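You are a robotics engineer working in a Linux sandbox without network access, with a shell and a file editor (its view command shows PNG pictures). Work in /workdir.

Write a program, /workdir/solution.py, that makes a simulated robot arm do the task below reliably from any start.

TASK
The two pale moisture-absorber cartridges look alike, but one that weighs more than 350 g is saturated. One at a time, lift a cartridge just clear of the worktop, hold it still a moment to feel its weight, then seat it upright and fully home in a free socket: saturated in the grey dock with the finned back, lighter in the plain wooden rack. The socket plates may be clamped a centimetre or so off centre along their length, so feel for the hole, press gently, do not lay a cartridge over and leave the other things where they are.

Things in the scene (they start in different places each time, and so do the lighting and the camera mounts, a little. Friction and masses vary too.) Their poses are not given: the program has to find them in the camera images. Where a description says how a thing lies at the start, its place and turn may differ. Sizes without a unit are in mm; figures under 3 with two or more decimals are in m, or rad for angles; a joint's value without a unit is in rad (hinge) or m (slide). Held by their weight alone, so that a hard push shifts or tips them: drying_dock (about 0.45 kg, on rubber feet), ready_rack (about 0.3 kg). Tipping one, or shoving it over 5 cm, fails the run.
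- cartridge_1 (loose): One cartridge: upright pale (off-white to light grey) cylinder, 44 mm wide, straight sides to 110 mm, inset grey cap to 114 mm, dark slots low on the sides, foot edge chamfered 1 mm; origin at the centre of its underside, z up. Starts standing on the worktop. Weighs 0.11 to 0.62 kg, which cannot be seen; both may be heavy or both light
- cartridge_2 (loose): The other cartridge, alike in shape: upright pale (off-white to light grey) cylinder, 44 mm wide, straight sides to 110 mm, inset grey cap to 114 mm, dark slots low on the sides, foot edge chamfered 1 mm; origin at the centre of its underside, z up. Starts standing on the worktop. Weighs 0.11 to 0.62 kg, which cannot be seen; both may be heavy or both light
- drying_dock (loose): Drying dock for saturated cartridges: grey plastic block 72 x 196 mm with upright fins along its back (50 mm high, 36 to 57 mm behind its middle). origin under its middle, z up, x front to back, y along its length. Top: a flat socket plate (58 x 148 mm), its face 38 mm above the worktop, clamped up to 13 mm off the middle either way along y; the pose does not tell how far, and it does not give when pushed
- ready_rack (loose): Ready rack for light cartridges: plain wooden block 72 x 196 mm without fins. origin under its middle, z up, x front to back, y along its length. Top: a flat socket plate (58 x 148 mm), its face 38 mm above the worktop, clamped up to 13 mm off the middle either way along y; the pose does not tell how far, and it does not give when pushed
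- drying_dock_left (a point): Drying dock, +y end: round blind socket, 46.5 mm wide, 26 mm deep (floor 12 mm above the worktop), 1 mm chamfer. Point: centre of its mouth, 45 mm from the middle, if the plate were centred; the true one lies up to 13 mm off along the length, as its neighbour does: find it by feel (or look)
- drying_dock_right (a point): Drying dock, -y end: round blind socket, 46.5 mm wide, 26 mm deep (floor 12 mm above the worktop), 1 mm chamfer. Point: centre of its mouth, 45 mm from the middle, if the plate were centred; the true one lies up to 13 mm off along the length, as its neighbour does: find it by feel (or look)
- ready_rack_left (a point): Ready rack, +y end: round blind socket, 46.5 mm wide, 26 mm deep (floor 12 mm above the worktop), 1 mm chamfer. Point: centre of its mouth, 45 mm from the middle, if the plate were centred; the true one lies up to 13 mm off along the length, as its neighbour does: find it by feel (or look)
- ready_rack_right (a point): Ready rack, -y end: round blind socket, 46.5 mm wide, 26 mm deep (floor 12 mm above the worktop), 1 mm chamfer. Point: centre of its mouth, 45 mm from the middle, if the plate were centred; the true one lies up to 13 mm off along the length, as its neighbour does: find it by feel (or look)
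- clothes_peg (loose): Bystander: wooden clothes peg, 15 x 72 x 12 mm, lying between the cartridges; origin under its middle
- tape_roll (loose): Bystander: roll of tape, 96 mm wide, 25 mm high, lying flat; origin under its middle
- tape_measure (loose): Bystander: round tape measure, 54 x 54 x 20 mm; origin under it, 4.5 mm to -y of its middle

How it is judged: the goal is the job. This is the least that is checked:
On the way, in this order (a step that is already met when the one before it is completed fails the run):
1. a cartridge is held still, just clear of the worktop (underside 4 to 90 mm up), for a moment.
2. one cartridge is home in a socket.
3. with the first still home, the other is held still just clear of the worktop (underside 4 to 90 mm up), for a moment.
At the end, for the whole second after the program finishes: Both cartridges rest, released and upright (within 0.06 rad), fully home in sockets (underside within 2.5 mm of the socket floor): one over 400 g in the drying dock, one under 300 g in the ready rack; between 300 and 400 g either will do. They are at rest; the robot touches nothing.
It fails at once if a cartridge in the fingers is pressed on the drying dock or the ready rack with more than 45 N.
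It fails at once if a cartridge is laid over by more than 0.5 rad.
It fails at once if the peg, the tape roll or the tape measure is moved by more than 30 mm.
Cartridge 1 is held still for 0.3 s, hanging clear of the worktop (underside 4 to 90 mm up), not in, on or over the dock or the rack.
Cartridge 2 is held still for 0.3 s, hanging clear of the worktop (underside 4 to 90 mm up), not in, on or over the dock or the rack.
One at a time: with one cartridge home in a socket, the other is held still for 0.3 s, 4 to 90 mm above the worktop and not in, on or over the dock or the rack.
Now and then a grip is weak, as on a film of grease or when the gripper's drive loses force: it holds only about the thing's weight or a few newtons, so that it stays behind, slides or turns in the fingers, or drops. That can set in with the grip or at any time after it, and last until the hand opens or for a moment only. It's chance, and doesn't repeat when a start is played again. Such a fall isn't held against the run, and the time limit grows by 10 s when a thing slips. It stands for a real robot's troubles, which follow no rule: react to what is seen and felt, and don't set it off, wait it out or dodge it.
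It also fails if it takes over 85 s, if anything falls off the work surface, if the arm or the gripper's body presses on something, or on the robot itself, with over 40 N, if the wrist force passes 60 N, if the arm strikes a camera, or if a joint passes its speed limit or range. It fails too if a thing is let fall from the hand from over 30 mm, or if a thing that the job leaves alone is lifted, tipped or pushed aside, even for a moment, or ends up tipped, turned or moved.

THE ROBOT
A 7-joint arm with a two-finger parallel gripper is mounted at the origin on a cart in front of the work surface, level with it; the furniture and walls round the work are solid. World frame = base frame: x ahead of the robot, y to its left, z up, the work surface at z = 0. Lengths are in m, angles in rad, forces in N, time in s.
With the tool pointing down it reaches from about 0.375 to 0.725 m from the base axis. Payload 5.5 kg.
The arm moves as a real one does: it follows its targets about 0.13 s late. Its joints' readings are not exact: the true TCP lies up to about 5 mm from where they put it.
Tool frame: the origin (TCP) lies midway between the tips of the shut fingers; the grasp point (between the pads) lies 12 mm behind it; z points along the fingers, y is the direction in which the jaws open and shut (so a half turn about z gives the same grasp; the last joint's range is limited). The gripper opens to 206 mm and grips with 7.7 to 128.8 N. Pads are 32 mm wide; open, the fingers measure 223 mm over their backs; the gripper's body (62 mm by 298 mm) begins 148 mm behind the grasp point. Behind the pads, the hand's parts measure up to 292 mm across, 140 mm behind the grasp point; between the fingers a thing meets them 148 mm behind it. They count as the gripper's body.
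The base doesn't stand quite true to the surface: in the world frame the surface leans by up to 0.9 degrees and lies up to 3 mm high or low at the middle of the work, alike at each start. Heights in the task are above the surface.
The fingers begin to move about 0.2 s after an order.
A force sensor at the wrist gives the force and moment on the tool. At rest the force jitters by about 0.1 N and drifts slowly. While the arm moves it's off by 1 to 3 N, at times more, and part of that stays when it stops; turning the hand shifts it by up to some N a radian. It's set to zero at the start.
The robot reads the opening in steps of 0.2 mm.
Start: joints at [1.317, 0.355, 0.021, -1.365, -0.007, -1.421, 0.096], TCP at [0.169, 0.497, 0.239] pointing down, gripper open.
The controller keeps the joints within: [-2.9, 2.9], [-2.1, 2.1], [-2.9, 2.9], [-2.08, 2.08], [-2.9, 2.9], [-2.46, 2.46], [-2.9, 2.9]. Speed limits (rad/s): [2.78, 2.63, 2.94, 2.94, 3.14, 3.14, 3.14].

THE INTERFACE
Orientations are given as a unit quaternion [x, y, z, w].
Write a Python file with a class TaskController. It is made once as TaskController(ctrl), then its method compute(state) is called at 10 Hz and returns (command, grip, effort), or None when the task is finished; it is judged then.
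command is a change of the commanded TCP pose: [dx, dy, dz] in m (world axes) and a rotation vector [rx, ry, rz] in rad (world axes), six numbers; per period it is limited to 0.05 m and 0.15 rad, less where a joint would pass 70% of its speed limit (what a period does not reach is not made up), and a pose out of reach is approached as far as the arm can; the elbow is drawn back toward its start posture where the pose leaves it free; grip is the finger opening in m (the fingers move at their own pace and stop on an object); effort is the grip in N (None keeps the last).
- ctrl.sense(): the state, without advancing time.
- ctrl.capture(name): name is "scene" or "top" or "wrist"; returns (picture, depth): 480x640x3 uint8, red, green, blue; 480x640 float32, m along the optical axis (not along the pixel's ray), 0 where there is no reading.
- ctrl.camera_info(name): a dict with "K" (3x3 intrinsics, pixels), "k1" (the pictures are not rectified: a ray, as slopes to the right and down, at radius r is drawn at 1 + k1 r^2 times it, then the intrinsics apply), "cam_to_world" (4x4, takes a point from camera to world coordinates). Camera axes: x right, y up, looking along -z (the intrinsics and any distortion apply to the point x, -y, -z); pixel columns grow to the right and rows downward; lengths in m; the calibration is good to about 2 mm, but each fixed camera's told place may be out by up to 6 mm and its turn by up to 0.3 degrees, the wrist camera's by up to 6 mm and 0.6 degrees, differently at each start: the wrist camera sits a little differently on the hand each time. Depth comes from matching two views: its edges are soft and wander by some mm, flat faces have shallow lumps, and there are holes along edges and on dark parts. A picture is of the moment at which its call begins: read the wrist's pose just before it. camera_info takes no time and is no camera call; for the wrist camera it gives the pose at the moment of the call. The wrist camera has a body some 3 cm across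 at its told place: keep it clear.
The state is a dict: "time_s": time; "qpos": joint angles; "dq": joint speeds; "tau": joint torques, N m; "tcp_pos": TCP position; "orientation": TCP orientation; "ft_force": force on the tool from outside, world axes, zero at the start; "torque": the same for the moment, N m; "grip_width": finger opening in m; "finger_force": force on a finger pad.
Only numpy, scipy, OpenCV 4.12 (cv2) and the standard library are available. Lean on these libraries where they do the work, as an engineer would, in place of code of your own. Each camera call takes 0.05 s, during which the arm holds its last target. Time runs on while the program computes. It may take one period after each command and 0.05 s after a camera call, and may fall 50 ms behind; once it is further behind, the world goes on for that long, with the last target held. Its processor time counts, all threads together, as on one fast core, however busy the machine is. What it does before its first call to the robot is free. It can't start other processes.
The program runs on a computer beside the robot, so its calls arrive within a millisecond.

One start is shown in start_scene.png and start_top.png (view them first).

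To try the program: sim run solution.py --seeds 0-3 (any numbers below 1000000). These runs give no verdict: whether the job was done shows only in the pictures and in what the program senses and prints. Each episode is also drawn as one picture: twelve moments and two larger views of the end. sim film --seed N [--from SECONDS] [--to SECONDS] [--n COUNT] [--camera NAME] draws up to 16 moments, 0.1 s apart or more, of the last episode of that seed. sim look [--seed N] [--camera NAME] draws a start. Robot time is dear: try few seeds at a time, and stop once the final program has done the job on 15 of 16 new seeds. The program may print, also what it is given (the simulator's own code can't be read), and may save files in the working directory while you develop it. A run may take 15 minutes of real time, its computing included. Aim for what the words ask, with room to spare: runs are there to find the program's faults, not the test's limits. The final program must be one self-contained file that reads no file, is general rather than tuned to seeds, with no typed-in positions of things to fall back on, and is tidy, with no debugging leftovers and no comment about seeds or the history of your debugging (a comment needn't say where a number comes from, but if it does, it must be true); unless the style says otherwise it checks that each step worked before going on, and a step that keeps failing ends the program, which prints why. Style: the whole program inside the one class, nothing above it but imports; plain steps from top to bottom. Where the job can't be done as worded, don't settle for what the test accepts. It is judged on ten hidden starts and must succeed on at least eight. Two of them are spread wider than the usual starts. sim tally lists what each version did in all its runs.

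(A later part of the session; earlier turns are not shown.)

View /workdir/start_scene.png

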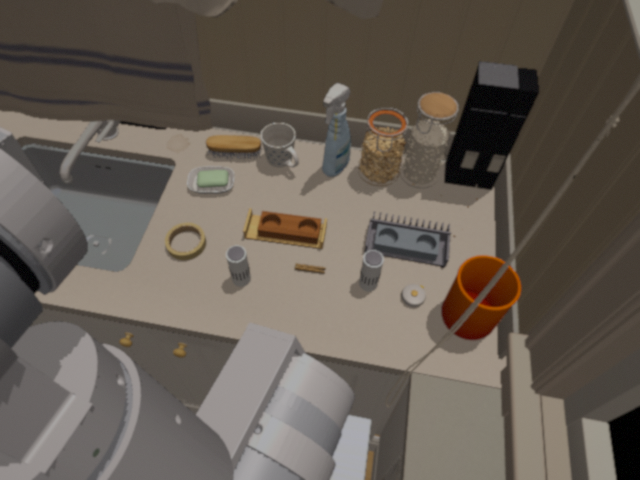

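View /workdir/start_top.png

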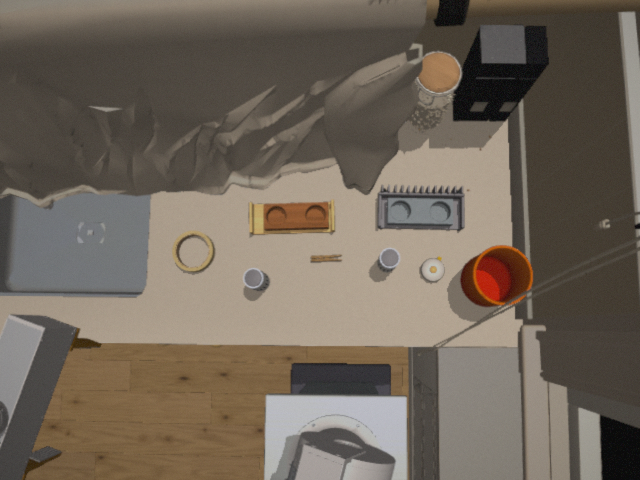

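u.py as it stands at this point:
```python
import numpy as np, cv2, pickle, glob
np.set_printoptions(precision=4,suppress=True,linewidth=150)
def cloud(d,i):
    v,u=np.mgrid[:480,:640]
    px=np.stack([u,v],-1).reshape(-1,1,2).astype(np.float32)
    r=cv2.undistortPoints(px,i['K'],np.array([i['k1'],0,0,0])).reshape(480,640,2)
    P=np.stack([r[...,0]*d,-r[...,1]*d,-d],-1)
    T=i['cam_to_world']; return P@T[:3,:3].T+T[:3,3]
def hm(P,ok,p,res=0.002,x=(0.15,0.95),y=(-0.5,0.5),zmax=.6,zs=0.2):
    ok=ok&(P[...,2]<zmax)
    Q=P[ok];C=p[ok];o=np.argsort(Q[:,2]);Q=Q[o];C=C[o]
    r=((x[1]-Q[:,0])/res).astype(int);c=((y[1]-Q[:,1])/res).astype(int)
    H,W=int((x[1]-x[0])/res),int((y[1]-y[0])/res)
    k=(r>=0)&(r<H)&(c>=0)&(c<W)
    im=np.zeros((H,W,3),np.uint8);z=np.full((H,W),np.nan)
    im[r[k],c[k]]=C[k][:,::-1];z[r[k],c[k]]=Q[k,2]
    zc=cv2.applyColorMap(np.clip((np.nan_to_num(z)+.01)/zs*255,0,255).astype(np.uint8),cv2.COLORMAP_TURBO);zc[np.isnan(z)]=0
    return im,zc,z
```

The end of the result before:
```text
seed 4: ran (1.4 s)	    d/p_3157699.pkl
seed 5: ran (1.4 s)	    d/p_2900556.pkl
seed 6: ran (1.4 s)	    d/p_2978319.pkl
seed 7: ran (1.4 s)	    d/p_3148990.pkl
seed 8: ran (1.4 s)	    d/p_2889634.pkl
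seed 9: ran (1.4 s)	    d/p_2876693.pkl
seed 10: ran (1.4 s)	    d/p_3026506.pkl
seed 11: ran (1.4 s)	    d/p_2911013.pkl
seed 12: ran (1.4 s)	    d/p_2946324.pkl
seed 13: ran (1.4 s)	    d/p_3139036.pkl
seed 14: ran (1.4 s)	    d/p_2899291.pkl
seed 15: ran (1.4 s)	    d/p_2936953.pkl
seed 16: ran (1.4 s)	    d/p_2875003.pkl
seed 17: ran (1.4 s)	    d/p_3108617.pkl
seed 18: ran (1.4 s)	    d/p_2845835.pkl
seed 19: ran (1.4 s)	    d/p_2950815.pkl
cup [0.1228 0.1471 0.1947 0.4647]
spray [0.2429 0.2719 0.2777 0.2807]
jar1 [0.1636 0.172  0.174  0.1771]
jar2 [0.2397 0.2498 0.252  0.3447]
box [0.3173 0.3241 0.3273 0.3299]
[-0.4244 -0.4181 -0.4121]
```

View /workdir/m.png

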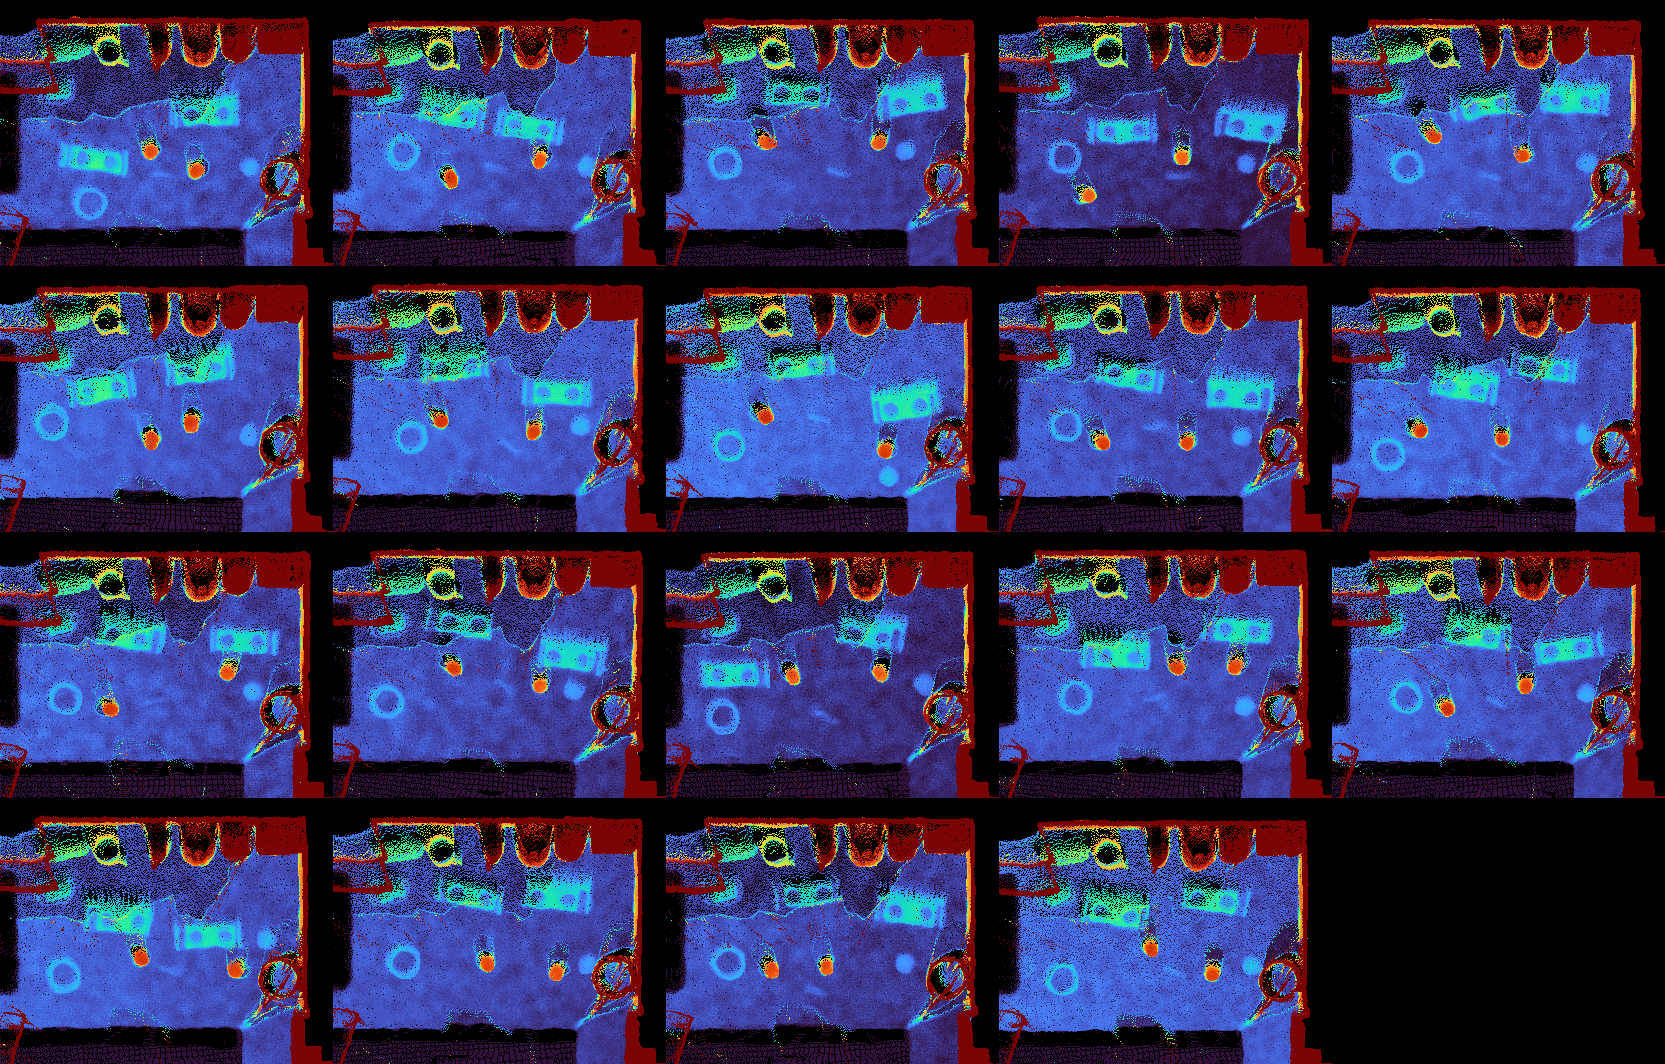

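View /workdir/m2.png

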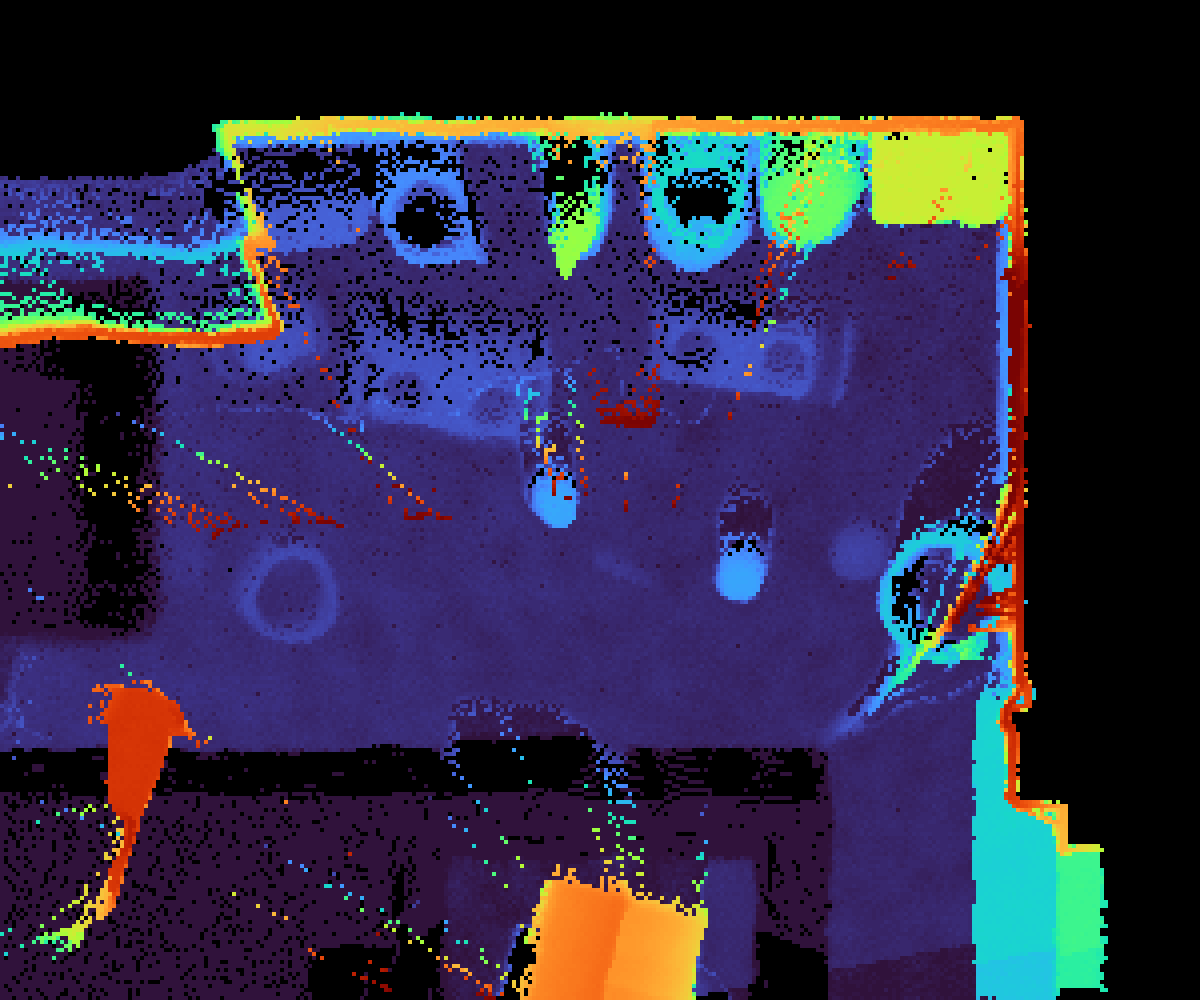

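```bash
cd /workdir; cat > per.py <<'E'
from types import SimpleNamespace

import cv2
import numpy as np
from scipy import ndimage
from scipy.optimize import least_squares
from scipy.spatial import cKDTree
from scipy.spatial.transform import Rotation


class TaskController:
    LENGTH = 0.114
    RADIUS = 0.022
    PLATE = 0.038
    FLOOR = 0.012
    BORE = 0.02325
    PITCH = 0.045
    CELL = 0.003
    CORNER = np.array([0.2, -0.7])
    CELLS = (220, 466)

    def __init__(self, ctrl):
        self.ctrl = ctrl
        self.rays = {}
        self.lean = np.eye(3)

    def look(self, name):
        tcp = self.lean.T @ self.ctrl.sense()["tcp_pos"]
        info = self.ctrl.camera_info(name)
        picture, depth = self.ctrl.capture(name)
        lens = np.array([info["k1"], 0.0, 0.0, 0.0])
        if name not in self.rays:
            pixels = np.mgrid[:480, :640][::-1].reshape(2, -1).T.astype(np.float32)
            slopes = cv2.undistortPoints(pixels[:, None], info["K"], lens).reshape(480, 640, 2)
            self.rays[name] = np.dstack([slopes, np.ones((480, 640), np.float32)])
        depth = cv2.medianBlur(depth, 3)
        local = self.rays[name] * depth[..., None]
        turn = self.lean.T @ info["cam_to_world"][:3, :3] * [1, -1, -1]
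        eye = self.lean.T @ info["cam_to_world"][:3, 3]
        sample = local[::6, ::6].reshape(-1, 3) @ turn.T + eye
        sample = sample[(abs(sample[:, 2]) < 0.03) & (np.hypot(*sample[:, :2].T) < 0.85) & (sample[:, 0] > 0.3)]
        basis = np.c_[sample[:, :2] - eye[:2], np.ones(len(sample))]
        plane = np.array([0, 0, np.median(sample[:, 2])])
        for band in (0.012, 0.008, 0.005, 0.003, 0.003):
            on = abs(basis @ plane - sample[:, 2]) < band
            plane = np.linalg.lstsq(basis[on], sample[on, 2], rcond=None)[0]
        tilt = np.array([plane[1], -plane[0], 0])
        turn = Rotation.from_rotvec(-tilt).as_matrix() @ turn
        eye[2] -= plane[2]
        points = cv2.transform(local, np.c_[turn, eye])
        solid = (depth > 0) & (cv2.morphologyEx(depth, cv2.MORPH_GRADIENT, np.ones((3, 3))) < 0.03 * depth)
        return SimpleNamespace(picture=picture, depth=depth, points=points, solid=solid, eye=eye, turn=turn,
                               K=info["K"], lens=lens, tilt=tilt, worktop=plane[2], tcp=tcp)

    def height_map(self, points):
        cell = np.floor((points[:, :2] - self.CORNER) / self.CELL).astype(int)
        keep = ((cell >= 0) & (cell < self.CELLS)).all(1) & (points[:, 2] < 0.2) & (points[:, 2] > -0.02)
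        heights = np.full(self.CELLS, -1, np.float32)
        np.maximum.at(heights, tuple(cell[keep].T), points[keep, 2])
        return heights

    def cell_centre(self, cell):
        return self.CORNER + (np.asarray(cell) + 0.5) * self.CELL

    def find_cartridges(self, heights):
        labels, _ = ndimage.label(ndimage.binary_closing(heights > 0.09, np.ones((3, 3))))
        found = []
        for label, box in enumerate(ndimage.find_objects(labels), 1):
            blob = np.where(labels[box] == label, heights[box], 0)
            top = np.percentile(blob[blob > 0], 80)
            cells = np.argwhere(blob > top - 0.01) + [box[0].start, box[1].start]
            place = self.cell_centre(cells.mean(0))
            area = len(cells) * self.CELL ** 2
            if max(blob.shape) * self.CELL < 0.08 and area > 4e-4 and 0.103 < top < 0.16 and np.hypot(*place) < 0.75:
                found.append((area, np.r_[place, top]))
        return [top for _, top in sorted(found, key=lambda item: -item[0])]

    def find_plates(self, heights, count, near=None):
        evidence = np.select([heights < -0.5, heights < 0.025, heights < 0.046], [0, -1, 1], -0.2).astype(np.float32)
        x, y = np.mgrid[-42:43, -42:43] * self.CELL
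        yaws = np.radians(np.arange(-90, 90, 5)) if near is None else near[2] + np.radians(np.arange(-8, 9, 4))
        scores = []
        for yaw in yaws:
            across, along = abs(x * np.cos(yaw) + y * np.sin(yaw)), abs(y * np.cos(yaw) - x * np.sin(yaw))
            template = np.select([np.hypot(across, along - self.PITCH) < self.BORE,
                                  (across < 0.029) & (along < 0.074),
                                  (across > 0.036) & (across < 0.054) & (along < 0.1)], [-1, 1, -0.3])
            scores.append(cv2.filter2D(evidence, -1, template.astype(np.float32), borderType=cv2.BORDER_CONSTANT))
        best, which = np.max(scores, 0), np.argmax(scores, 0)
        places = self.cell_centre(np.moveaxis(np.indices(self.CELLS), 0, -1))
        best[np.linalg.norm(places, axis=2) > 0.76] = -np.inf
        if near is not None:
            best[np.linalg.norm(places - near[:2], axis=2) > 0.06] = -np.inf
        plates = []
        for _ in range(count):
            cell = np.unravel_index(best.argmax(), best.shape)
            plates.append(np.r_[places[cell], yaws[which[cell]], best[cell]])
            best[np.linalg.norm(places - places[cell], axis=2) < 0.13] = -np.inf
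        return plates

    def sockets(self, plate):
        along = self.PITCH * np.array([-np.sin(plate[2]), np.cos(plate[2])])
        return np.array([plate[:2] + along, plate[:2] - along])

    def fit_plate(self, view, guess):
        plate = self.find_plates(self.height_map(view.points[view.solid]), 1, guess)[0][:3]
        height = view.points[..., 2]
        middle = (self.PLATE + self.FLOOR) / 2
        edge = cv2.morphologyEx(np.uint8(height > middle), cv2.MORPH_GRADIENT, cv2.getStructuringElement(cv2.MORPH_CROSS, (3, 3)))
        hidden = cv2.dilate(np.uint8((height > 0.065) & (view.depth > 0)), np.ones((15, 15))) | cv2.dilate(np.uint8(view.depth == 0), np.ones((3, 3)))
        rays = view.points[edge > hidden] - view.eye
        hits = np.array([view.eye[:2] + rays[:, :2] * (z - view.eye[2]) / rays[:, 2:] for z in (self.PLATE, middle)])

        def misfit(p, hits):
            return np.linalg.norm(hits[:, :, None] - self.sockets(p), axis=3).min(2).max(0) - p[3]
        fit = np.r_[plate, self.BORE]
        for band in (0.004, 0.003):
            rim = hits[:, abs(misfit(fit, hits)) < band]
            fit = least_squares(misfit, fit, args=(rim,), loss="soft_l1", f_scale=0.001, x_scale=[1, 1, 20, 1]).x
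        return fit, rim, misfit(fit, rim).std()
E
cat > t1.py <<'E'
from u import *
import time
from per import TaskController as T
class C:
    def sense(s): return s.o['st']
    def camera_info(s,n): return s.o[n][2]
    def capture(s,n): return s.o[n][:2]
c=C();t=T(c);rows=[];tl=[]
for f in sorted(glob.glob('d/p_*')):
    c.o=pickle.load(open(f,'rb'));t0=time.time()
    V=[t.look(n) for n in('scene','top')];tl.append([v.tilt[:2] for v in V])
    H=t.height_map(np.vstack([v.points[v.solid] for v in V]))
    ca=t.find_cartridges(H);pl=t.find_plates(H,3)
    print(f,'%.2f'%(time.time()-t0),np.array(ca).round(3).tolist(),np.array(pl).round(2).tolist())
    im=cv2.applyColorMap(np.clip((H+.01)/.15*255,0,255).astype(np.uint8),cv2.COLORMAP_TURBO);im[H<-.5]=0
    for p in pl[:2]:
        for s in t.sockets(p): cv2.circle(im,tuple(((s-t.CORNER)/t.CELL).astype(int)[::-1]),8,(255,255,255))
    for s in ca: cv2.circle(im,tuple(((s[:2]-t.CORNER)/t.CELL).astype(int)[::-1]),10,(255,255,255))
    rows.append(im[::-1,::-1][:,70:400])
print(np.degrees(np.mean(tl,0)),np.degrees(np.std(tl,0)))
rows.append(rows[0]*0)
cv2.imwrite('m.png',np.vstack([np.hstack(rows[i:i+5]) for i in range(0,20,5)]))
log,sh=pickle.load(open('d/m1.pkl','rb'))
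for k,g in ((2,(.474,.226,-.1)),(3,(.474,.226,-.1)),(4,(.474,.226,-.1)),(5,(.616,-.11,0)),(7,(.616,-.11,0)),(8,(.616,-.11,0))):
    p,d,i,st=sh[k];c.o={'st':st,'wrist':(p,d,i)};t0=time.time()
    v=t.look('wrist');fit,rim,sd=t.fit_plate(v,np.array(g));print(k,fit,rim.shape,sd,np.degrees(v.tilt),v.worktop,time.time()-t0)
E
python3 t1.py
```

View /workdir/m.png

```text
d/p_17992134834.pkl 0.54 [[0.435, -0.093, 0.114], [0.491, 0.043, 0.113]] [[0.47, 0.2, -0.09, 841.3], [0.61, -0.13, 0.09, 659.0], [0.67, 0.32, -1.4, 438.24]]
d/p_17992134835.pkl 0.40 [[0.404, 0.132, 0.116], [0.46, -0.132, 0.114]] [[0.56, -0.1, -0.09, 776.8], [0.6, 0.13, -0.09, 612.6], [0.66, 0.32, 1.4, 436.14]]
d/p_17992134836.pkl 0.40 [[0.518, 0.182, 0.114], [0.517, -0.152, 0.115]] [[0.64, -0.26, 0.17, 719.1], [0.66, 0.1, -0.09, 646.2], [0.66, 0.31, -1.4, 455.68]]
d/p_2845835.pkl 0.39 [[0.358, 0.218, 0.114], [0.471, -0.062, 0.115]] [[0.55, 0.11, 0.0, 868.4], [0.56, -0.28, -0.17, 746.4], [0.67, 0.31, 1.48, 451.54]]
d/p_2875003.pkl 0.40 [[0.534, 0.188, 0.114], [0.478, -0.079, 0.114]] [[0.63, 0.03, 0.09, 692.6], [0.64, -0.23, -0.09, 620.7], [0.67, 0.32, -1.4, 454.2]]
d/p_2876693.pkl 0.38 [[0.419, 0.034, 0.114], [0.471, -0.085, 0.116]] [[0.58, 0.18, 0.09, 695.9], [0.63, -0.11, 0.09, 575.2], [0.66, 0.32, -1.4, 462.4]]
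d/p_2889634.pkl 0.38 [[0.481, 0.167, 0.115], [0.449, -0.11, 0.114]] [[0.56, -0.18, -0.09, 880.4], [0.64, 0.12, 0.09, 635.7], [0.66, 0.32, -1.4, 497.92]]
d/p_2899291.pkl 0.38 [[0.391, -0.167, 0.115], [0.493, 0.191, 0.114]] [[0.52, -0.23, 0.09, 767.0], [0.65, 0.09, 0.09, 644.8], [0.66, 0.32, -1.05, 468.78]]
d/p_2900556.pkl 0.34 [[0.414, 0.177, 0.115], [0.415, -0.073, 0.115]] [[0.62, 0.1, -0.17, 791.2], [0.56, -0.22, -0.09, 717.9], [0.67, 0.32, -1.31, 465.94]]
d/p_2911013.pkl 0.31 [[0.453, 0.225, 0.114], [0.428, -0.017, 0.115]] [[0.64, -0.15, -0.17, 762.6], [0.59, 0.1, -0.17, 718.6], [0.66, 0.32, -1.13, 468.42]]
d/p_2936953.pkl 0.32 [[0.524, -0.196, 0.113], [0.415, 0.154, 0.115]] [[0.62, -0.24, 0.0, 790.16], [0.64, 0.11, -0.09, 599.3], [0.67, 0.31, -1.4, 463.44]]
d/p_2946324.pkl 0.32 [[0.534, 0.127, 0.116], [0.483, -0.127, 0.113]] [[0.57, -0.22, -0.17, 668.7], [0.67, 0.1, -0.09, 656.2], [0.67, 0.32, -1.4, 489.36]]
d/p_2950815.pkl 0.30 [[0.513, 0.11, 0.115], [0.521, -0.152, 0.116]] [[0.52, 0.29, 0.0, 786.1], [0.64, -0.12, -0.17, 620.5], [0.66, 0.32, -0.96, 452.98]]
d/p_2978319.pkl 0.31 [[0.54, -0.216, 0.115], [0.536, -0.041, 0.116]] [[0.65, -0.23, -0.09, 903.6], [0.57, 0.13, -0.09, 724.2], [0.66, 0.32, -0.61, 453.32]]
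d/p_3026506.pkl 0.31 [[0.484, -0.095, 0.115], [0.416, 0.14, 0.117]] [[0.59, -0.22, 0.09, 806.4], [0.64, 0.06, -0.09, 682.8], [0.66, 0.32, 1.4, 444.96]]
d/p_3108617.pkl 0.30 [[0.465, 0.067, 0.115], [0.429, -0.215, 0.115]] [[0.53, -0.14, 0.09, 762.2], [0.58, 0.12, -0.09, 644.0], [0.67, 0.32, -1.4, 467.44]]
d/p_3139036.pkl 0.30 [[0.416, -0.178, 0.113], [0.443, 0.028, 0.115]] [[0.64, -0.17, -0.09, 740.4], [0.65, 0.08, -0.17, 677.3], [0.66, 0.32, -1.4, 460.64]]
d/p_3148990.pkl 0.30 [[0.426, 0.173, 0.115], [0.435, 0.007, 0.115]] [[0.6, -0.25, -0.09, 709.6], [0.66, 0.06, 0.09, 647.5], [0.66, 0.32, -1.31, 479.04]]
d/p_3157699.pkl 0.31 [[0.495, 0.034, 0.114], [0.421, -0.149, 0.114]] [[0.64, -0.15, -0.09, 746.4], [0.6, 0.14, -0.09, 670.2], [0.65, 0.32, -1.4, 437.1]]
[[ 0.5307 -0.2821]
 [ 0.522  -0.1937]] [[0.1434 0.1196]
 [0.1374 0.1696]]
2 [ 0.4718  0.208  -0.1487  0.0231] (2, 576, 2) 0.0007865842820045901 [ 0.8656 -0.218   0.    ] 0.006268420351577524 0.12172389030456543
3 [ 0.4719  0.2082 -0.1431  0.0232] (2, 552, 2) 0.0007790223350273485 [ 0.8496 -0.199   0.    ] 0.00608275723432808 0.0777120590209961
4 [ 0.4724  0.2086 -0.1472  0.0229] (2, 657, 2) 0.0005812691288472393 [ 0.8395 -0.1802  0.    ] 0.005935237969195868 0.08028316497802734
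5 [ 0.6045 -0.1282  0.022   0.0232] (2, 549, 2) 0.0007901974866528236 [ 0.7122 -0.2118  0.    ] 0.0031857809217866132 0.0799093246459961
7 [ 0.6047 -0.1278  0.0199  0.0227] (2, 637, 2) 0.0006383606417555585 [ 0.6863 -0.2188  0.    ] 0.0029807352944972634 0.07989096641540527
8 [ 0.6043 -0.1295  0.0144  0.0229] (2, 544, 2) 0.0006302207452081852 [ 0.8052 -0.1823  0.    ] 0.0033412478009787402 0.07758712768554688
```

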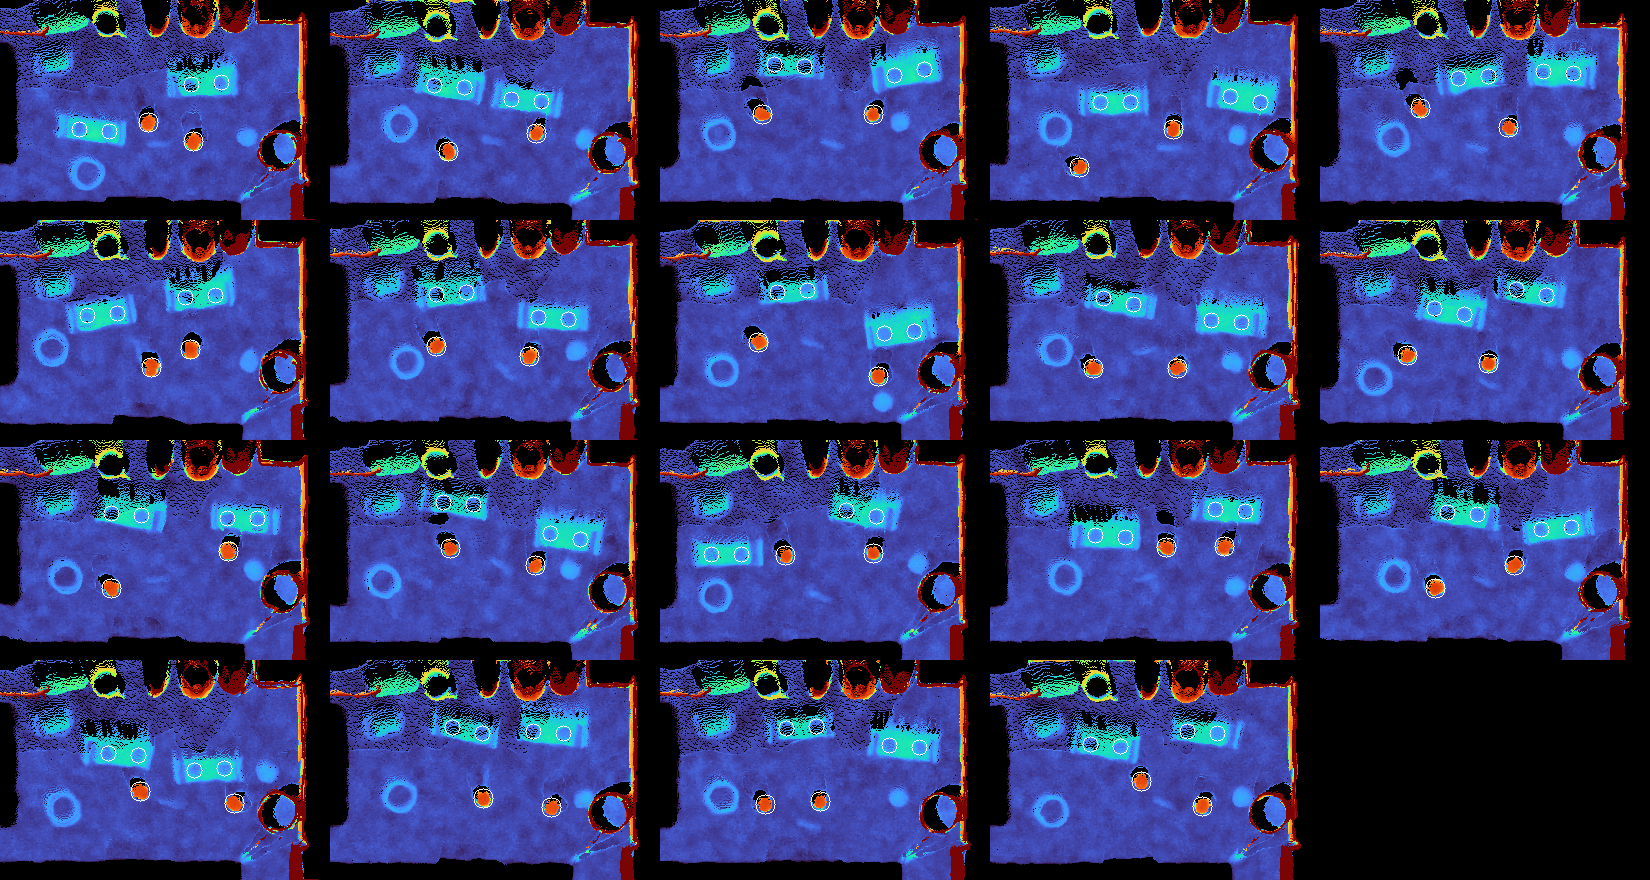

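```bash
cd /workdir; cat > solution.py <<'E'
from types import SimpleNamespace

import cv2
import numpy as np
from scipy import ndimage
from scipy.optimize import least_squares
from scipy.spatial import cKDTree
from scipy.spatial.transform import Rotation


class TaskController:
    """Weighs two cartridges and seats each in the dock (saturated) or the rack (light).

    Positions are in the work frame: the base frame levelled so that the worktop is z = 0.
    A pose of the hand is (x, y, z, yaw), with the fingers pointing down.
    """

    # The things, in m and kg.
    LENGTH = 0.114
    CAP = 0.019
    PLATE = 0.038
    FLOOR = 0.012
    BORE = 0.02325
    PITCH = 0.045
    SATURATED = 0.35
    # The hand, in m and N.
    TRAVEL = 0.16
    CARRY = 0.06
    OVERLAP = 0.05
    OPEN = 0.085
    FIRM = 40.0
    GENTLE = 14.0
    TOUCH = 4.0
    # The height map.
    CELL = 0.003
    CORNER = np.array([0.2, -0.7])
    CELLS = (220, 466)

    def __init__(self, ctrl):
        self.ctrl = ctrl
        self.rays = {}
        self.lean = np.eye(3)
        self.origin = np.zeros(3)
        self.grip, self.effort = self.OPEN, self.FIRM
        self.jaw_centre = 0.0
        self.steps = self.job()

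    def compute(self, state):
        self.state = state
        try:
            return next(self.steps), self.grip, self.effort
        except StopIteration:
            return None
        except RuntimeError as why:
            print(f"Stopped: {why}")
            return None

    # ------------------------------------------------------------------ the job

    def job(self):
        cartridges, holders = self.survey()
        while cartridges:
            for holder in sorted(holders, key=lambda h: -h.plate[1]):
                if holder.socket is None:
                    yield from self.find_free_socket(holder)
            cartridges.sort(key=lambda top: np.linalg.norm(top[:2] - self.aim[:2]))
            top = cartridges.pop(0)
            self.standing = [other[:2] for other in cartridges] + [xy for h in holders for xy in h.filled]
            yield from self.stow(top, *holders)
        print("Both cartridges are home.")

    def survey(self):
        """Levels the work frame and finds the cartridges, the holders and what the hand must avoid."""
        views = [self.look(name) for name in ("scene", "top")]
        self.lean = Rotation.from_rotvec(np.mean([view.tilt for view in views], 0)).as_matrix()
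        views = [self.look(name) for name in ("scene", "top")]
        self.origin[2] = np.mean([view.worktop for view in views])
        self.attitude = Rotation.from_quat(self.state["orientation"])
        ahead = self.attitude.apply([1, 0, 0])
        self.aim = np.r_[self.tcp(), np.arctan2(ahead[1], ahead[0])]

        points = np.vstack([view.points[view.solid] for view in views])
        colours = np.vstack([view.picture[view.solid] for view in views])
        self.heights = self.height_map(points)
        self.obstacles = [self.outline(points, above) for above in (0.135, 0.195, 0.29)]
        cartridges = self.find_cartridges(self.heights)[:2]
        if len(cartridges) < 2:
            raise RuntimeError("two standing cartridges are not in sight")

        def woodiness(plate):
            near = (np.linalg.norm(points[:, :2] - plate[:2], axis=1) < 0.06) & (abs(points[:, 2] - self.PLATE) < 0.008)
            red, _, blue = np.median(colours[near], 0)
            return (red - blue) / (red + blue + 1)

        plates = sorted(self.find_plates(self.heights, 2), key=woodiness)
        return cartridges, [SimpleNamespace(name=name, plate=plate, socket=None, yaw=0.0, filled=[])
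                            for name, plate in zip(("drying dock", "ready rack"), plates)]

    def find_free_socket(self, holder):
        """Measures a free socket from above, with the hand turned as it will be to fill it."""
        free = [xy for xy in self.sockets(holder.plate)
                if all(np.linalg.norm(xy - taken) > self.PITCH for taken in holder.filled)]
        socket = max(free, key=lambda xy: self.best_yaw(xy)[1] - 0.01 * np.linalg.norm(xy))
        holder.yaw = self.best_yaw(socket)[0]
        self.grip = self.OPEN + 0.025
        for back in (0.025, 0.04, 0.01):
            yield from self.travel([socket[0] - back * np.cos(holder.yaw), socket[1], self.TRAVEL, holder.yaw])
            yield from self.settle()
            plate = self.fit_plate(self.look("wrist"), holder.plate)
            if plate is not None:
                holder.plate = plate
                holder.socket = min(self.sockets(plate), key=lambda xy: np.linalg.norm(xy - socket))
                return
        raise RuntimeError(f"the sockets of the {holder.name} cannot be made out")

    def stow(self, top, dock, rack):
        """Picks, weighs and seats one cartridge, taking it afresh after a slip or a failed insertion."""
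        holder = None
        for _ in range(5):
            top = yield from self.find_again(top)
            if holder and self.is_home(top, holder):
                holder.filled.append(top[:2])
                holder.socket = None
                print(f"The cartridge is home in the {holder.name}.")
                return
            mass = yield from self.pick_and_weigh(top)
            if mass is not None:
                holder = dock if mass > self.SATURATED else rack
                print(f"The cartridge weighs {1000 * mass:.0f} g: it goes to the {holder.name}.")
            if not (mass is not None and (yield from self.carry(holder)) and (yield from self.insert(holder))):
                yield from self.set_down()
            top = yield from self.release()
        raise RuntimeError("the cartridge could not be seated")

    def find_again(self, guess):
        """Hovers over the place where a cartridge should stand and returns the centre of its top."""
        yaw = self.aim[3] if np.linalg.norm(guess[:2] - self.aim[:2]) < 0.02 else self.best_yaw(guess[:2])[0]
        yield from self.travel([*guess[:2], max(self.TRAVEL, guess[2] + 0.04), yaw])
        yield from self.settle()
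        view = self.look("wrist")
        top = self.cartridge_top(view, guess[:2])
        if top is None:
            raise RuntimeError("the cartridge is lost")
        self.worktop = view.worktop
        return top

    def is_home(self, top, holder):
        return np.linalg.norm(top[:2] - holder.socket) < 0.03 and abs(top[2] - self.LENGTH - self.FLOOR) < 0.003

    def pick_and_weigh(self, top):
        """Lifts the cartridge just clear and returns its mass, or None if the grip did not hold."""
        yaw = self.aim[3]
        self.grip, self.effort = self.OPEN, self.FIRM
        place = top[:2] - self.jaw_centre * np.array([-np.sin(yaw), np.cos(yaw)])
        yield from self.move([*place, self.aim[2], yaw])
        yield from self.move([*place, self.worktop + top[2] - self.OVERLAP, yaw], 0.12)
        yield from self.settle()
        empty = yield from self.mean_force(4)
        yield from self.jaws(0.0)
        self.held = self.in_hand()
        if self.held is None:
            print("The fingers missed the cartridge.")
            return None
        self.jaw_centre = self.held.offset[1]
        yield from self.move(self.aim + [0, 0, 0.016, 0], 0.025)
        yield from self.settle()
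        loaded = yield from self.mean_force(7)
        if self.slipped():
            return None
        return (empty - loaded)[2] / 9.81

    def carry(self, holder):
        """Takes the cartridge to just above the socket; False if it slips on the way."""
        up = self.aim + [0, 0, self.CARRY - self.foot()[2], 0]
        over = self.pose_for([*holder.socket, self.CARRY], holder.yaw)
        return ((yield from self.move(up, 0.08, watch=True))
                and (yield from self.move(over, 0.12, self.detour(over, loaded=True), watch=True))
                and (yield from self.move(over - [0, 0, self.CARRY - self.PLATE - 0.006, 0], 0.04, watch=True)))

    def insert(self, holder):
        """Feels for the hole, first where it was seen and then round about, and lowers the cartridge home."""
        self.effort = self.GENTLE
        yield from self.settle()
        if self.slipped():
            return False
        self.held = self.in_hand()
        along = np.array([-np.sin(holder.plate[2]), np.cos(holder.plate[2])])
        across = np.array([along[1], -along[0]])
        for a, b in ((0, 0), (4, 0), (-4, 0), (0, 4), (0, -4), (8, 0), (-8, 0), (12, 0), (-12, 0)):
            spot = holder.socket + (a * along + b * across) / 1000
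            yield from self.move(self.pose_for([*spot, self.PLATE + 0.004], holder.yaw), 0.03)
            yield from self.settle()
            yield from self.lower(self.FLOOR - 0.005, (self.PLATE, self.FLOOR))
            self.held = self.in_hand()
            if self.held is None:
                return False
            if self.foot()[2] < self.FLOOR + 0.004:
                return True
            yield from self.move(self.aim + [0, 0, self.PLATE + 0.004 - self.foot()[2], 0], 0.03)
        print("The hole was not found.")
        return False

    def lower(self, lowest, ledges):
        """Lowers the foot until it rests on something, slowly near the ledges, giving way to side forces."""
        rest = yield from self.mean_force(3)
        while self.foot()[2] > lowest:
            force = self.state["ft_force"] - rest
            if force[2] > self.TOUCH:
                yield self.command(self.aim + [0, 0, 0.7 * (self.tcp()[2] - self.aim[2]), 0])
                return
            side = np.linalg.norm(force[:2])
            give = force[:2] / max(side, 1e-6) * np.clip(0.0002 * (side - 1.0), 0, 0.0006)
            slow = any(-0.003 < self.foot()[2] - ledge < 0.009 for ledge in ledges)
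            yield self.command(self.aim + [*give, -0.0007 if slow else -0.002, 0])

    def set_down(self):
        """Stands a badly held cartridge on the worktop."""
        self.held = self.in_hand()
        if self.held is None:
            return
        yield from self.lower(-0.004, (0.0,))

    def release(self):
        """Opens the hand, draws it up and returns where the top of the cartridge should be."""
        yield from self.jaws(0.066)
        yield from self.move([*self.aim[:2], self.TRAVEL + 0.01, self.aim[3]], 0.12)
        self.grip = self.OPEN
        return np.r_[self.aim[:2], self.LENGTH]

    # ------------------------------------------------------------------ the cartridge in the hand

    def in_hand(self):
        """Where the top of the held cartridge is, from the TCP in the hand's axes; None if the hand is empty."""
        if not 0.038 < self.state["grip_width"] < 0.05:
            return None
        view = self.look("wrist")
        top = self.cartridge_top(view, view.tcp[:2])
        if top is None:
            return None
        self.worktop = view.worktop
        return SimpleNamespace(offset=self.yawed(top + [0, 0, view.worktop] - view.tcp, -view.yaw))

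    def slipped(self):
        now = self.in_hand()
        if now is not None and np.linalg.norm(now.offset - self.held.offset) < 0.003:
            return False
        print("The cartridge slipped.")
        return True

    def foot(self):
        return self.tcp() + self.yawed(self.held.offset, self.aim[3]) - [0, 0, self.LENGTH + self.worktop]

    def pose_for(self, foot, yaw):
        return np.r_[foot - self.yawed(self.held.offset, yaw) + [0, 0, self.LENGTH + self.worktop], yaw]

    @staticmethod
    def yawed(vector, yaw):
        return Rotation.from_euler("z", yaw).apply(vector)

    # ------------------------------------------------------------------ moving

    def tcp(self):
        return self.lean.T @ self.state["tcp_pos"] - self.origin

    def command(self, pose):
        pose = np.array(pose, float)
        attitude = Rotation.from_matrix(self.lean) * Rotation.from_euler("xz", [np.pi, pose[3]])
        change = np.r_[self.lean @ (pose - self.aim)[:3], (attitude * self.attitude.inv()).as_rotvec()]
        self.aim, self.attitude = pose, attitude
        return change

    def move(self, goal, speed=0.2, bend=0.0, watch=False):
        """Eases along a line or a bow to the goal; when watching the cartridge, stops with False if it slips."""
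        start = self.aim
        change = goal - start
        duration = max((np.linalg.norm(change[:3]) + np.linalg.norm(bend * np.ones(4)[:2].max())) / speed,
                       abs(change[3]) / 0.7, np.sqrt(6 * np.linalg.norm(change[:3]) / 0.9))
        count = int(duration / (0.15 if watch else 0.1)) + 1
        for t in np.arange(1, count + 1) / count:
            if watch and self.slipped():
                return False
            s = t * t * (3 - 2 * t)
            yield self.command(start + s * change + 4 * s * (1 - s) * bend)
        return True

    def travel(self, goal):
        goal = np.array(goal)
        yield from self.move(goal, 0.22, self.detour(goal, loaded=False))

    def settle(self):
        before = self.tcp()
        for _ in range(12):
            yield np.zeros(6)
            now = self.tcp()
            if np.linalg.norm(now - before) < 0.0004 and np.linalg.norm(now - self.aim[:3]) < 0.0015:
                return
            before = now

    def mean_force(self, count):
        readings = []
        for _ in range(count):
            yield np.zeros(6)
            readings.append(self.state["ft_force"])
        return np.mean(readings, 0)

    def jaws(self, opening):
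        self.grip = opening
        before = self.state["grip_width"]
        for period in range(25):
            yield np.zeros(6)
            if period > 3 and abs(self.state["grip_width"] - before) < 0.0003:
                return
            before = self.state["grip_width"]

    # ------------------------------------------------------------------ keeping clear

    def outline(self, points, above):
        """The ground plan of what stands taller than a given height."""
        tall = points[(points[:, 2] > above) & (points[:, 2] < 0.42) & (points[:, 0] > 0.33), :2]
        cells, counts = np.unique(np.round(tall / 0.01).astype(int) @ [1000, 1] + 500, return_counts=True)
        cells = cells[counts > 8]
        return cKDTree(np.r_[np.c_[cells // 1000, cells % 1000 - 500] * 0.01, [[9.0, 9.0]]])

    def clearance(self, poses, loaded=False):
        """The least gap round the hand at each pose, with fingers, body and camera taken as discs."""
        fingers = np.array([-0.035, 0.0, 0.035]) * 1j, 0.025
        body = np.linspace(-0.125, 0.125, 9) * 1j, 0.036
        camera = np.array([0.04 - 0.023j, 0.078 - 0.023j]), 0.025
        parts = list(zip((fingers, body, camera), self.obstacles))
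        if loaded and self.standing:
            parts.append(((np.array([-0.018, 0.018]) * 1j, 0.044), cKDTree(self.standing)))
        gaps = []
        for (centres, radius), tree in parts:
            discs = (poses[..., :1] + 1j * poses[..., 1:2]) + np.exp(1j * poses[..., 3:]) * centres
            gaps.append(tree.query(np.stack([discs.real, discs.imag], -1), distance_upper_bound=0.1)[0].min(-1) - radius)
        return np.min(gaps, 0)

    def best_yaw(self, place):
        """The smallest turn of the hand that leaves it room at a place, and a score for that room."""
        yaws = np.radians(np.arange(-100, 101, 5))
        poses = np.c_[np.tile([*place, 0], (len(yaws), 1)), yaws]
        scores = np.minimum(self.clearance(poses), 0.03) - 0.004 * abs(yaws)
        return yaws[scores.argmax()], scores.max()

    def detour(self, goal, loaded):
        """The slightest bow (sideways and in yaw) in the way to the goal that keeps the hand clear."""
        change = goal - self.aim
        side = np.array([-change[1], change[0]]) / max(np.linalg.norm(change[:2]), 1e-6)
        bends = np.array([[*(side * out), 0, turn * change[3]]
                          for out in np.arange(-7, 8) * 0.02 for turn in (-0.25, 0, 0.25)])
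        s = np.linspace(0, 1, 21)[:, None]
        paths = self.aim + s * change + 4 * s * (1 - s) * bends[:, None]
        reach = np.linalg.norm(paths[..., :2], axis=-1)
        gaps = np.minimum(self.clearance(paths, loaded), np.minimum(reach - 0.35, 0.75 - reach))
        cost = (np.maximum(0.025 - gaps, 0) ** 2).sum(1) + 2e-4 * (np.linalg.norm(bends[:, :2], axis=1) + 0.05 * abs(bends[:, 3]))
        return bends[cost.argmin()]

    # ------------------------------------------------------------------ seeing

    def look(self, name):
        """Takes a picture and turns it into points, levelled on the worktop that it shows."""
        state = self.ctrl.sense()
        info = self.ctrl.camera_info(name)
        picture, depth = self.ctrl.capture(name)
        lens = np.array([info["k1"], 0.0, 0.0, 0.0])
        if name not in self.rays:
            pixels = np.mgrid[:480, :640][::-1].reshape(2, -1).T.astype(np.float32)
            slopes = cv2.undistortPoints(pixels[:, None], info["K"], lens).reshape(480, 640, 2)
            self.rays[name] = np.dstack([slopes, np.ones((480, 640), np.float32)])
        depth = cv2.medianBlur(depth, 3)
        local = self.rays[name] * depth[..., None]
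        turn = self.lean.T @ info["cam_to_world"][:3, :3] * [1, -1, -1]
        eye = self.lean.T @ info["cam_to_world"][:3, 3] - self.origin

        sample = local[::6, ::6].reshape(-1, 3) @ turn.T + eye
        sample = sample[(abs(sample[:, 2]) < 0.025) & (np.hypot(*sample[:, :2].T) < 0.85) & (sample[:, 0] > 0.3)]
        if len(sample) < 100:
            raise RuntimeError(f"the {name} camera does not see the worktop")
        basis = np.c_[sample[:, :2] - eye[:2], np.ones(len(sample))]
        plane = np.array([0, 0, np.median(sample[:, 2])])
        for band in (0.012, 0.008, 0.005, 0.003, 0.003):
            on = abs(basis @ plane - sample[:, 2]) < band
            plane = np.linalg.lstsq(basis[on], sample[on, 2], rcond=None)[0]
        tilt = np.array([plane[1], -plane[0], 0])
        turn = Rotation.from_rotvec(-tilt).as_matrix() @ turn
        eye[2] -= plane[2]

        ahead = Rotation.from_quat(state["orientation"]).apply([1, 0, 0])
        step = cv2.morphologyEx(depth, cv2.MORPH_GRADIENT, np.ones((3, 3)))
        return SimpleNamespace(picture=picture, depth=depth, points=cv2.transform(local, np.c_[turn, eye]),
                               solid=(depth > 0) & (step < 0.03 * depth), eye=eye, turn=turn, K=info["K"], lens=lens,
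                               tilt=tilt, worktop=plane[2], tcp=self.lean.T @ state["tcp_pos"] - self.origin,
                               yaw=np.arctan2(ahead[1], ahead[0]))

    def height_map(self, points):
        """The highest point in each cell, or -1 where nothing was seen."""
        cell = np.floor((points[:, :2] - self.CORNER) / self.CELL).astype(int)
        keep = ((cell >= 0) & (cell < self.CELLS)).all(1) & (points[:, 2] < 0.2) & (points[:, 2] > -0.02)
        heights = np.full(self.CELLS, -1, np.float32)
        np.maximum.at(heights, tuple(cell[keep].T), points[keep, 2])
        return heights

    def cell_centre(self, cell):
        return self.CORNER + (np.asarray(cell) + 0.5) * self.CELL

    def find_cartridges(self, heights):
        """The tops of the slim things within reach that are as tall as a cartridge, the plainest first."""
        labels, _ = ndimage.label(ndimage.binary_closing(heights > 0.09, np.ones((3, 3))))
        found = []
        for label, box in enumerate(ndimage.find_objects(labels), 1):
            blob = np.where(labels[box] == label, heights[box], 0)
            top = np.percentile(blob[blob > 0], 80)
            cells = np.argwhere(blob > top - 0.01) + [box[0].start, box[1].start]
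            place = self.cell_centre(cells.mean(0))
            area = len(cells) * self.CELL ** 2
            if max(blob.shape) * self.CELL < 0.08 and area > 4e-4 and 0.103 < top < 0.16 and np.hypot(*place) < 0.75:
                found.append((area, np.r_[place, top]))
        return [top for _, top in sorted(found, key=lambda item: -item[0])]

    def cartridge_top(self, view, guess):
        """The centre of a cartridge's top: roughly from the depth, then from the grey cap's edge in its pale rim."""
        points = view.points[::2, ::2]
        flat = cv2.morphologyEx(points[..., 2].copy(), cv2.MORPH_GRADIENT, np.ones((3, 3))) < 0.002
        points = points[flat & (points[..., 2] > 0.1) & (view.depth[::2, ::2] > 0.16)]
        for reach in (0.036, 0.025, 0.015):
            near = points[np.linalg.norm(points[:, :2] - guess, axis=1) < reach]
            if len(near) < 60:
                return None
            height = np.median(near[:, 2])
            guess = near[abs(near[:, 2] - height) < 0.004, :2].mean(0)

        pitch = 0.00025
        grid = np.moveaxis(np.mgrid[-112:113, -112:113], 0, -1) * pitch
        seen = (np.dstack([grid + guess, np.full(grid.shape[:2], height - 0.002)]) - view.eye) @ view.turn
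        slopes = seen[..., :2] / seen[..., 2:]
        slopes *= 1 + view.lens[0] * (slopes ** 2).sum(-1, keepdims=True)
        pixels = np.float32(slopes * np.diag(view.K)[:2] + view.K[:2, 2])
        grey = np.log(cv2.cvtColor(view.picture, cv2.COLOR_RGB2GRAY).astype(np.float32) + 8)
        plan = cv2.remap(grey, pixels, None, cv2.INTER_LINEAR)
        beyond = np.linalg.norm(grid[24:-24, 24:-24], axis=2) - self.CAP
        ring = np.float32(beyond * np.exp(-(beyond / 0.0012) ** 2))
        match = cv2.matchTemplate(plan, ring, cv2.TM_CCOEFF)
        self.dbg = (plan, guess, (np.array(np.unravel_index(match.argmax(), match.shape)) - 24) * pitch)
        return np.r_[guess + (np.array(np.unravel_index(match.argmax(), match.shape)) - 24) * pitch, height]

    def find_plates(self, heights, count, near=None):
        """The places (x, y, yaw) where the height map looks most like a socket plate."""
        evidence = np.select([heights < -0.5, heights < 0.025, heights < 0.046], [0, -1, 1], -0.2).astype(np.float32)
        x, y = np.mgrid[-42:43, -42:43] * self.CELL
        yaws = np.radians(np.arange(-90, 90, 6)) if near is None else near[2] + np.radians(np.arange(-8, 9, 4))
        scores = []
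        for yaw in yaws:
            across, along = abs(x * np.cos(yaw) + y * np.sin(yaw)), abs(y * np.cos(yaw) - x * np.sin(yaw))
            template = np.select([np.hypot(across, along - self.PITCH) < self.BORE,
                                  (across < 0.029) & (along < 0.074),
                                  (across > 0.036) & (across < 0.054) & (along < 0.1)], [-1, 1, -0.3])
            scores.append(cv2.filter2D(evidence, -1, np.float32(template), borderType=cv2.BORDER_CONSTANT))
        best, which = np.max(scores, 0), np.argmax(scores, 0)
        places = self.cell_centre(np.moveaxis(np.indices(self.CELLS), 0, -1))
        best[np.linalg.norm(places, axis=2) > 0.73] = -np.inf
        if near is not None:
            best[np.linalg.norm(places - near[:2], axis=2) > 0.04] = -np.inf
        plates = []
        for _ in range(count):
            cell = np.unravel_index(best.argmax(), best.shape)
            plates.append(np.r_[places[cell], yaws[which[cell]]])
            best[np.linalg.norm(places - places[cell], axis=2) < 0.13] = -np.inf
        return plates

    def sockets(self, plate):
        along = self.PITCH * np.array([-np.sin(plate[2]), np.cos(plate[2])])
        return np.array([plate[:2] + along, plate[:2] - along])

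    def fit_plate(self, view, guess):
        """Fits the pair of sockets to their outline at half depth; None if they do not fit."""
        height = view.points[..., 2]
        middle = (self.PLATE + self.FLOOR) / 2
        edge = cv2.morphologyEx(np.uint8(height > middle), cv2.MORPH_GRADIENT, cv2.getStructuringElement(cv2.MORPH_CROSS, (3, 3)))
        hidden = cv2.dilate(np.uint8((height > 0.065) & (view.depth > 0)), np.ones((15, 15)))
        hidden |= cv2.dilate(np.uint8(view.depth == 0), np.ones((3, 3)))
        rays = view.points[edge > hidden] - view.eye
        # A ray on that outline either grazes the mouth or meets the wall at half depth.
        hits = np.array([view.eye[:2] + rays[:, :2] * (z - view.eye[2]) / rays[:, 2:] for z in (self.PLATE, middle)])

        def misfit(fit, hits):
            return np.linalg.norm(hits[:, :, None] - self.sockets(fit), axis=3).min(2).max(0) - self.BORE

        plate = self.find_plates(self.height_map(view.points[view.solid]), 1, guess)[0]
        for band in (0.004, 0.003, 0.003):
            rim = hits[:, abs(misfit(plate, hits)) < band]
            if rim.shape[1] < 150:
                return None
            plate = least_squares(lambda fit: np.r_[misfit(fit, rim), 0.02 * (fit[2] - guess[2])], plate,
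                                  loss="soft_l1", f_scale=0.001, x_scale=[1, 1, 20]).x
        return plate if misfit(plate, rim).std() < 0.0013 else None
E
cat > wrap.py <<'E'

import pickle, time
Base=TaskController
class TaskController(Base):
    def __init__(s,c):
        super().__init__(c); s.log=[]; s.shots=[]; s.tag=''; s.dbgs=[]; np.set_printoptions(precision=4,suppress=True,linewidth=160)
        s.id=None
    def say(s,*a): print('%5.1f'%s.state['time_s'],*a)
    def compute(s,st):
        if s.id is None: s.id=int(abs(s.ctrl.camera_info('top')['cam_to_world'][0,3])*1e7); print('id',s.id)
        r=super().compute(st)
        g=s.steps; names=[]
        while g is not None and getattr(g,'gi_frame',None): names.append(g.gi_code.co_name); g=g.gi_yieldfrom
        s.log.append((st,s.aim.copy(),s.tcp(),s.grip,s.effort,'/'.join(names[1:]),s.foot() if getattr(s,'held',None) is not None else np.zeros(3)))
        if r is None: pickle.dump((s.log,s.shots,s.dbgs),open('d/r_%d.pkl'%s.id,'wb'))
        return r
    def look(s,n):
        v=super().look(n)
        if n=='wrist': s.shots.append((s.state['time_s'],v.picture,v.depth,v.eye,v.turn))
        return v
    def cartridge_top(s,v,g):
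        r=super().cartridge_top(v,g); s.dbgs.append((s.state['time_s'],r,getattr(s,'dbg',None),v.tcp,v.yaw,v.worktop)); return r
    def fit_plate(s,v,g):
        r=super().fit_plate(v,g); s.say('plate',g,r,'yaw %.2f'%s.aim[3]); return r
    def find_again(s,g):
        r=yield from super().find_again(g); s.say('top',r); return r
    def lower(s,*a):
        p=s.foot(); r=yield from super().lower(*a); s.say('lowered',p,(s.foot()-p)*1e3,'off',s.held.offset*1e3 if hasattr(s.held,'offset') else s.held*1e3); return r
    def slipped(s):
        r=super().slipped()
        if r: s.say('SLIP',s.dbgs[-1][1],s.tcp(),s.state['grip_width'],s.state['finger_force'])
        return r
E
cat > dump.py <<'E'
import sys
from u import *
log,sh,db=pickle.load(open('d/r_%s.pkl'%sys.argv[1],'rb'));a,b=map(float,sys.argv[2:4])
for st,aim,tcp,g,e,n,f in log:
    if a<=st['time_s']<=b: print('%.2f'%st['time_s'],((tcp-aim[:3])*1e3).round(1),(f*1e3).round(1),st['ft_force'].round(1),st['torque'].round(2),'w%.1f ff%.1f'%(st['grip_width']*1e3,st['finger_force']),n[5:])
E
cat solution.py wrap.py > dev.py; sim run dev.py --seeds 3
```

```text
seed 3: stopped at 39.15 s: the program stopped with an error, or used up its computing time (39.15 s, 0.4 s of it while the program computed)
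  peaks (forces smoothed over 0.04 s; joint_speed as a share of its limit): {'wrist_N': 29.65, 'joint_speed': 0.24}
  printed:
    Traceback (most recent call last):
      File "/workdir/dev.py", line 510, in compute
        if r is None: pickle.dump((s.log,s.shots,s.dbgs),open('d/r_%d.pkl'%s.id,'wb'))
                      ~~~~~~~~~~~^^^^^^^^^^^^^^^^^^^^^^^^^^^^^^^^^^^^^^^^^^^^^^^^^^^^^
    OSError: [Errno 27] File too large
    id 3149811
      3.4 plate [ 0.4715  0.2105 -0.1047] [ 0.473   0.2095 -0.1484] yaw 0.00
      5.8 plate [ 0.6095 -0.1225  0.1047] [ 0.6052 -0.1263  0.0298] yaw 0.00
      7.1 top [ 0.4374 -0.0931  0.1139]
    The cartridge weighs 128 g: it goes to the ready rack.
     19.6 lowered [0.4662 0.1651 0.0423] [  0.5828   0.2849 -36.268 ] off [ 0.9047 -2.4049 49.403 ]
     21.9 top [0.4665 0.1648 0.1259]
    The cartridge is home in the ready rack.
     23.1 plate [ 0.473   0.2095 -0.1484] [ 0.4727  0.2096 -0.1484] yaw 0.00
     25.0 top [0.4968 0.0438 0.114 ]
    The cartridge weighs 274 g: it goes to the ready rack.
     37.0 lowered [0.4788 0.2541 0.042 ] [  1.1251   0.3243 -30.4712] off [-0.572  -2.2916 49.475 ]
     39.1 top [0.4795 0.2539 0.1258]
    The cartridge is home in the ready rack.
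    Both cartridges are home.
seed 3 drawn, picture: /workdir/pics/film_21_3.png
1 run
```

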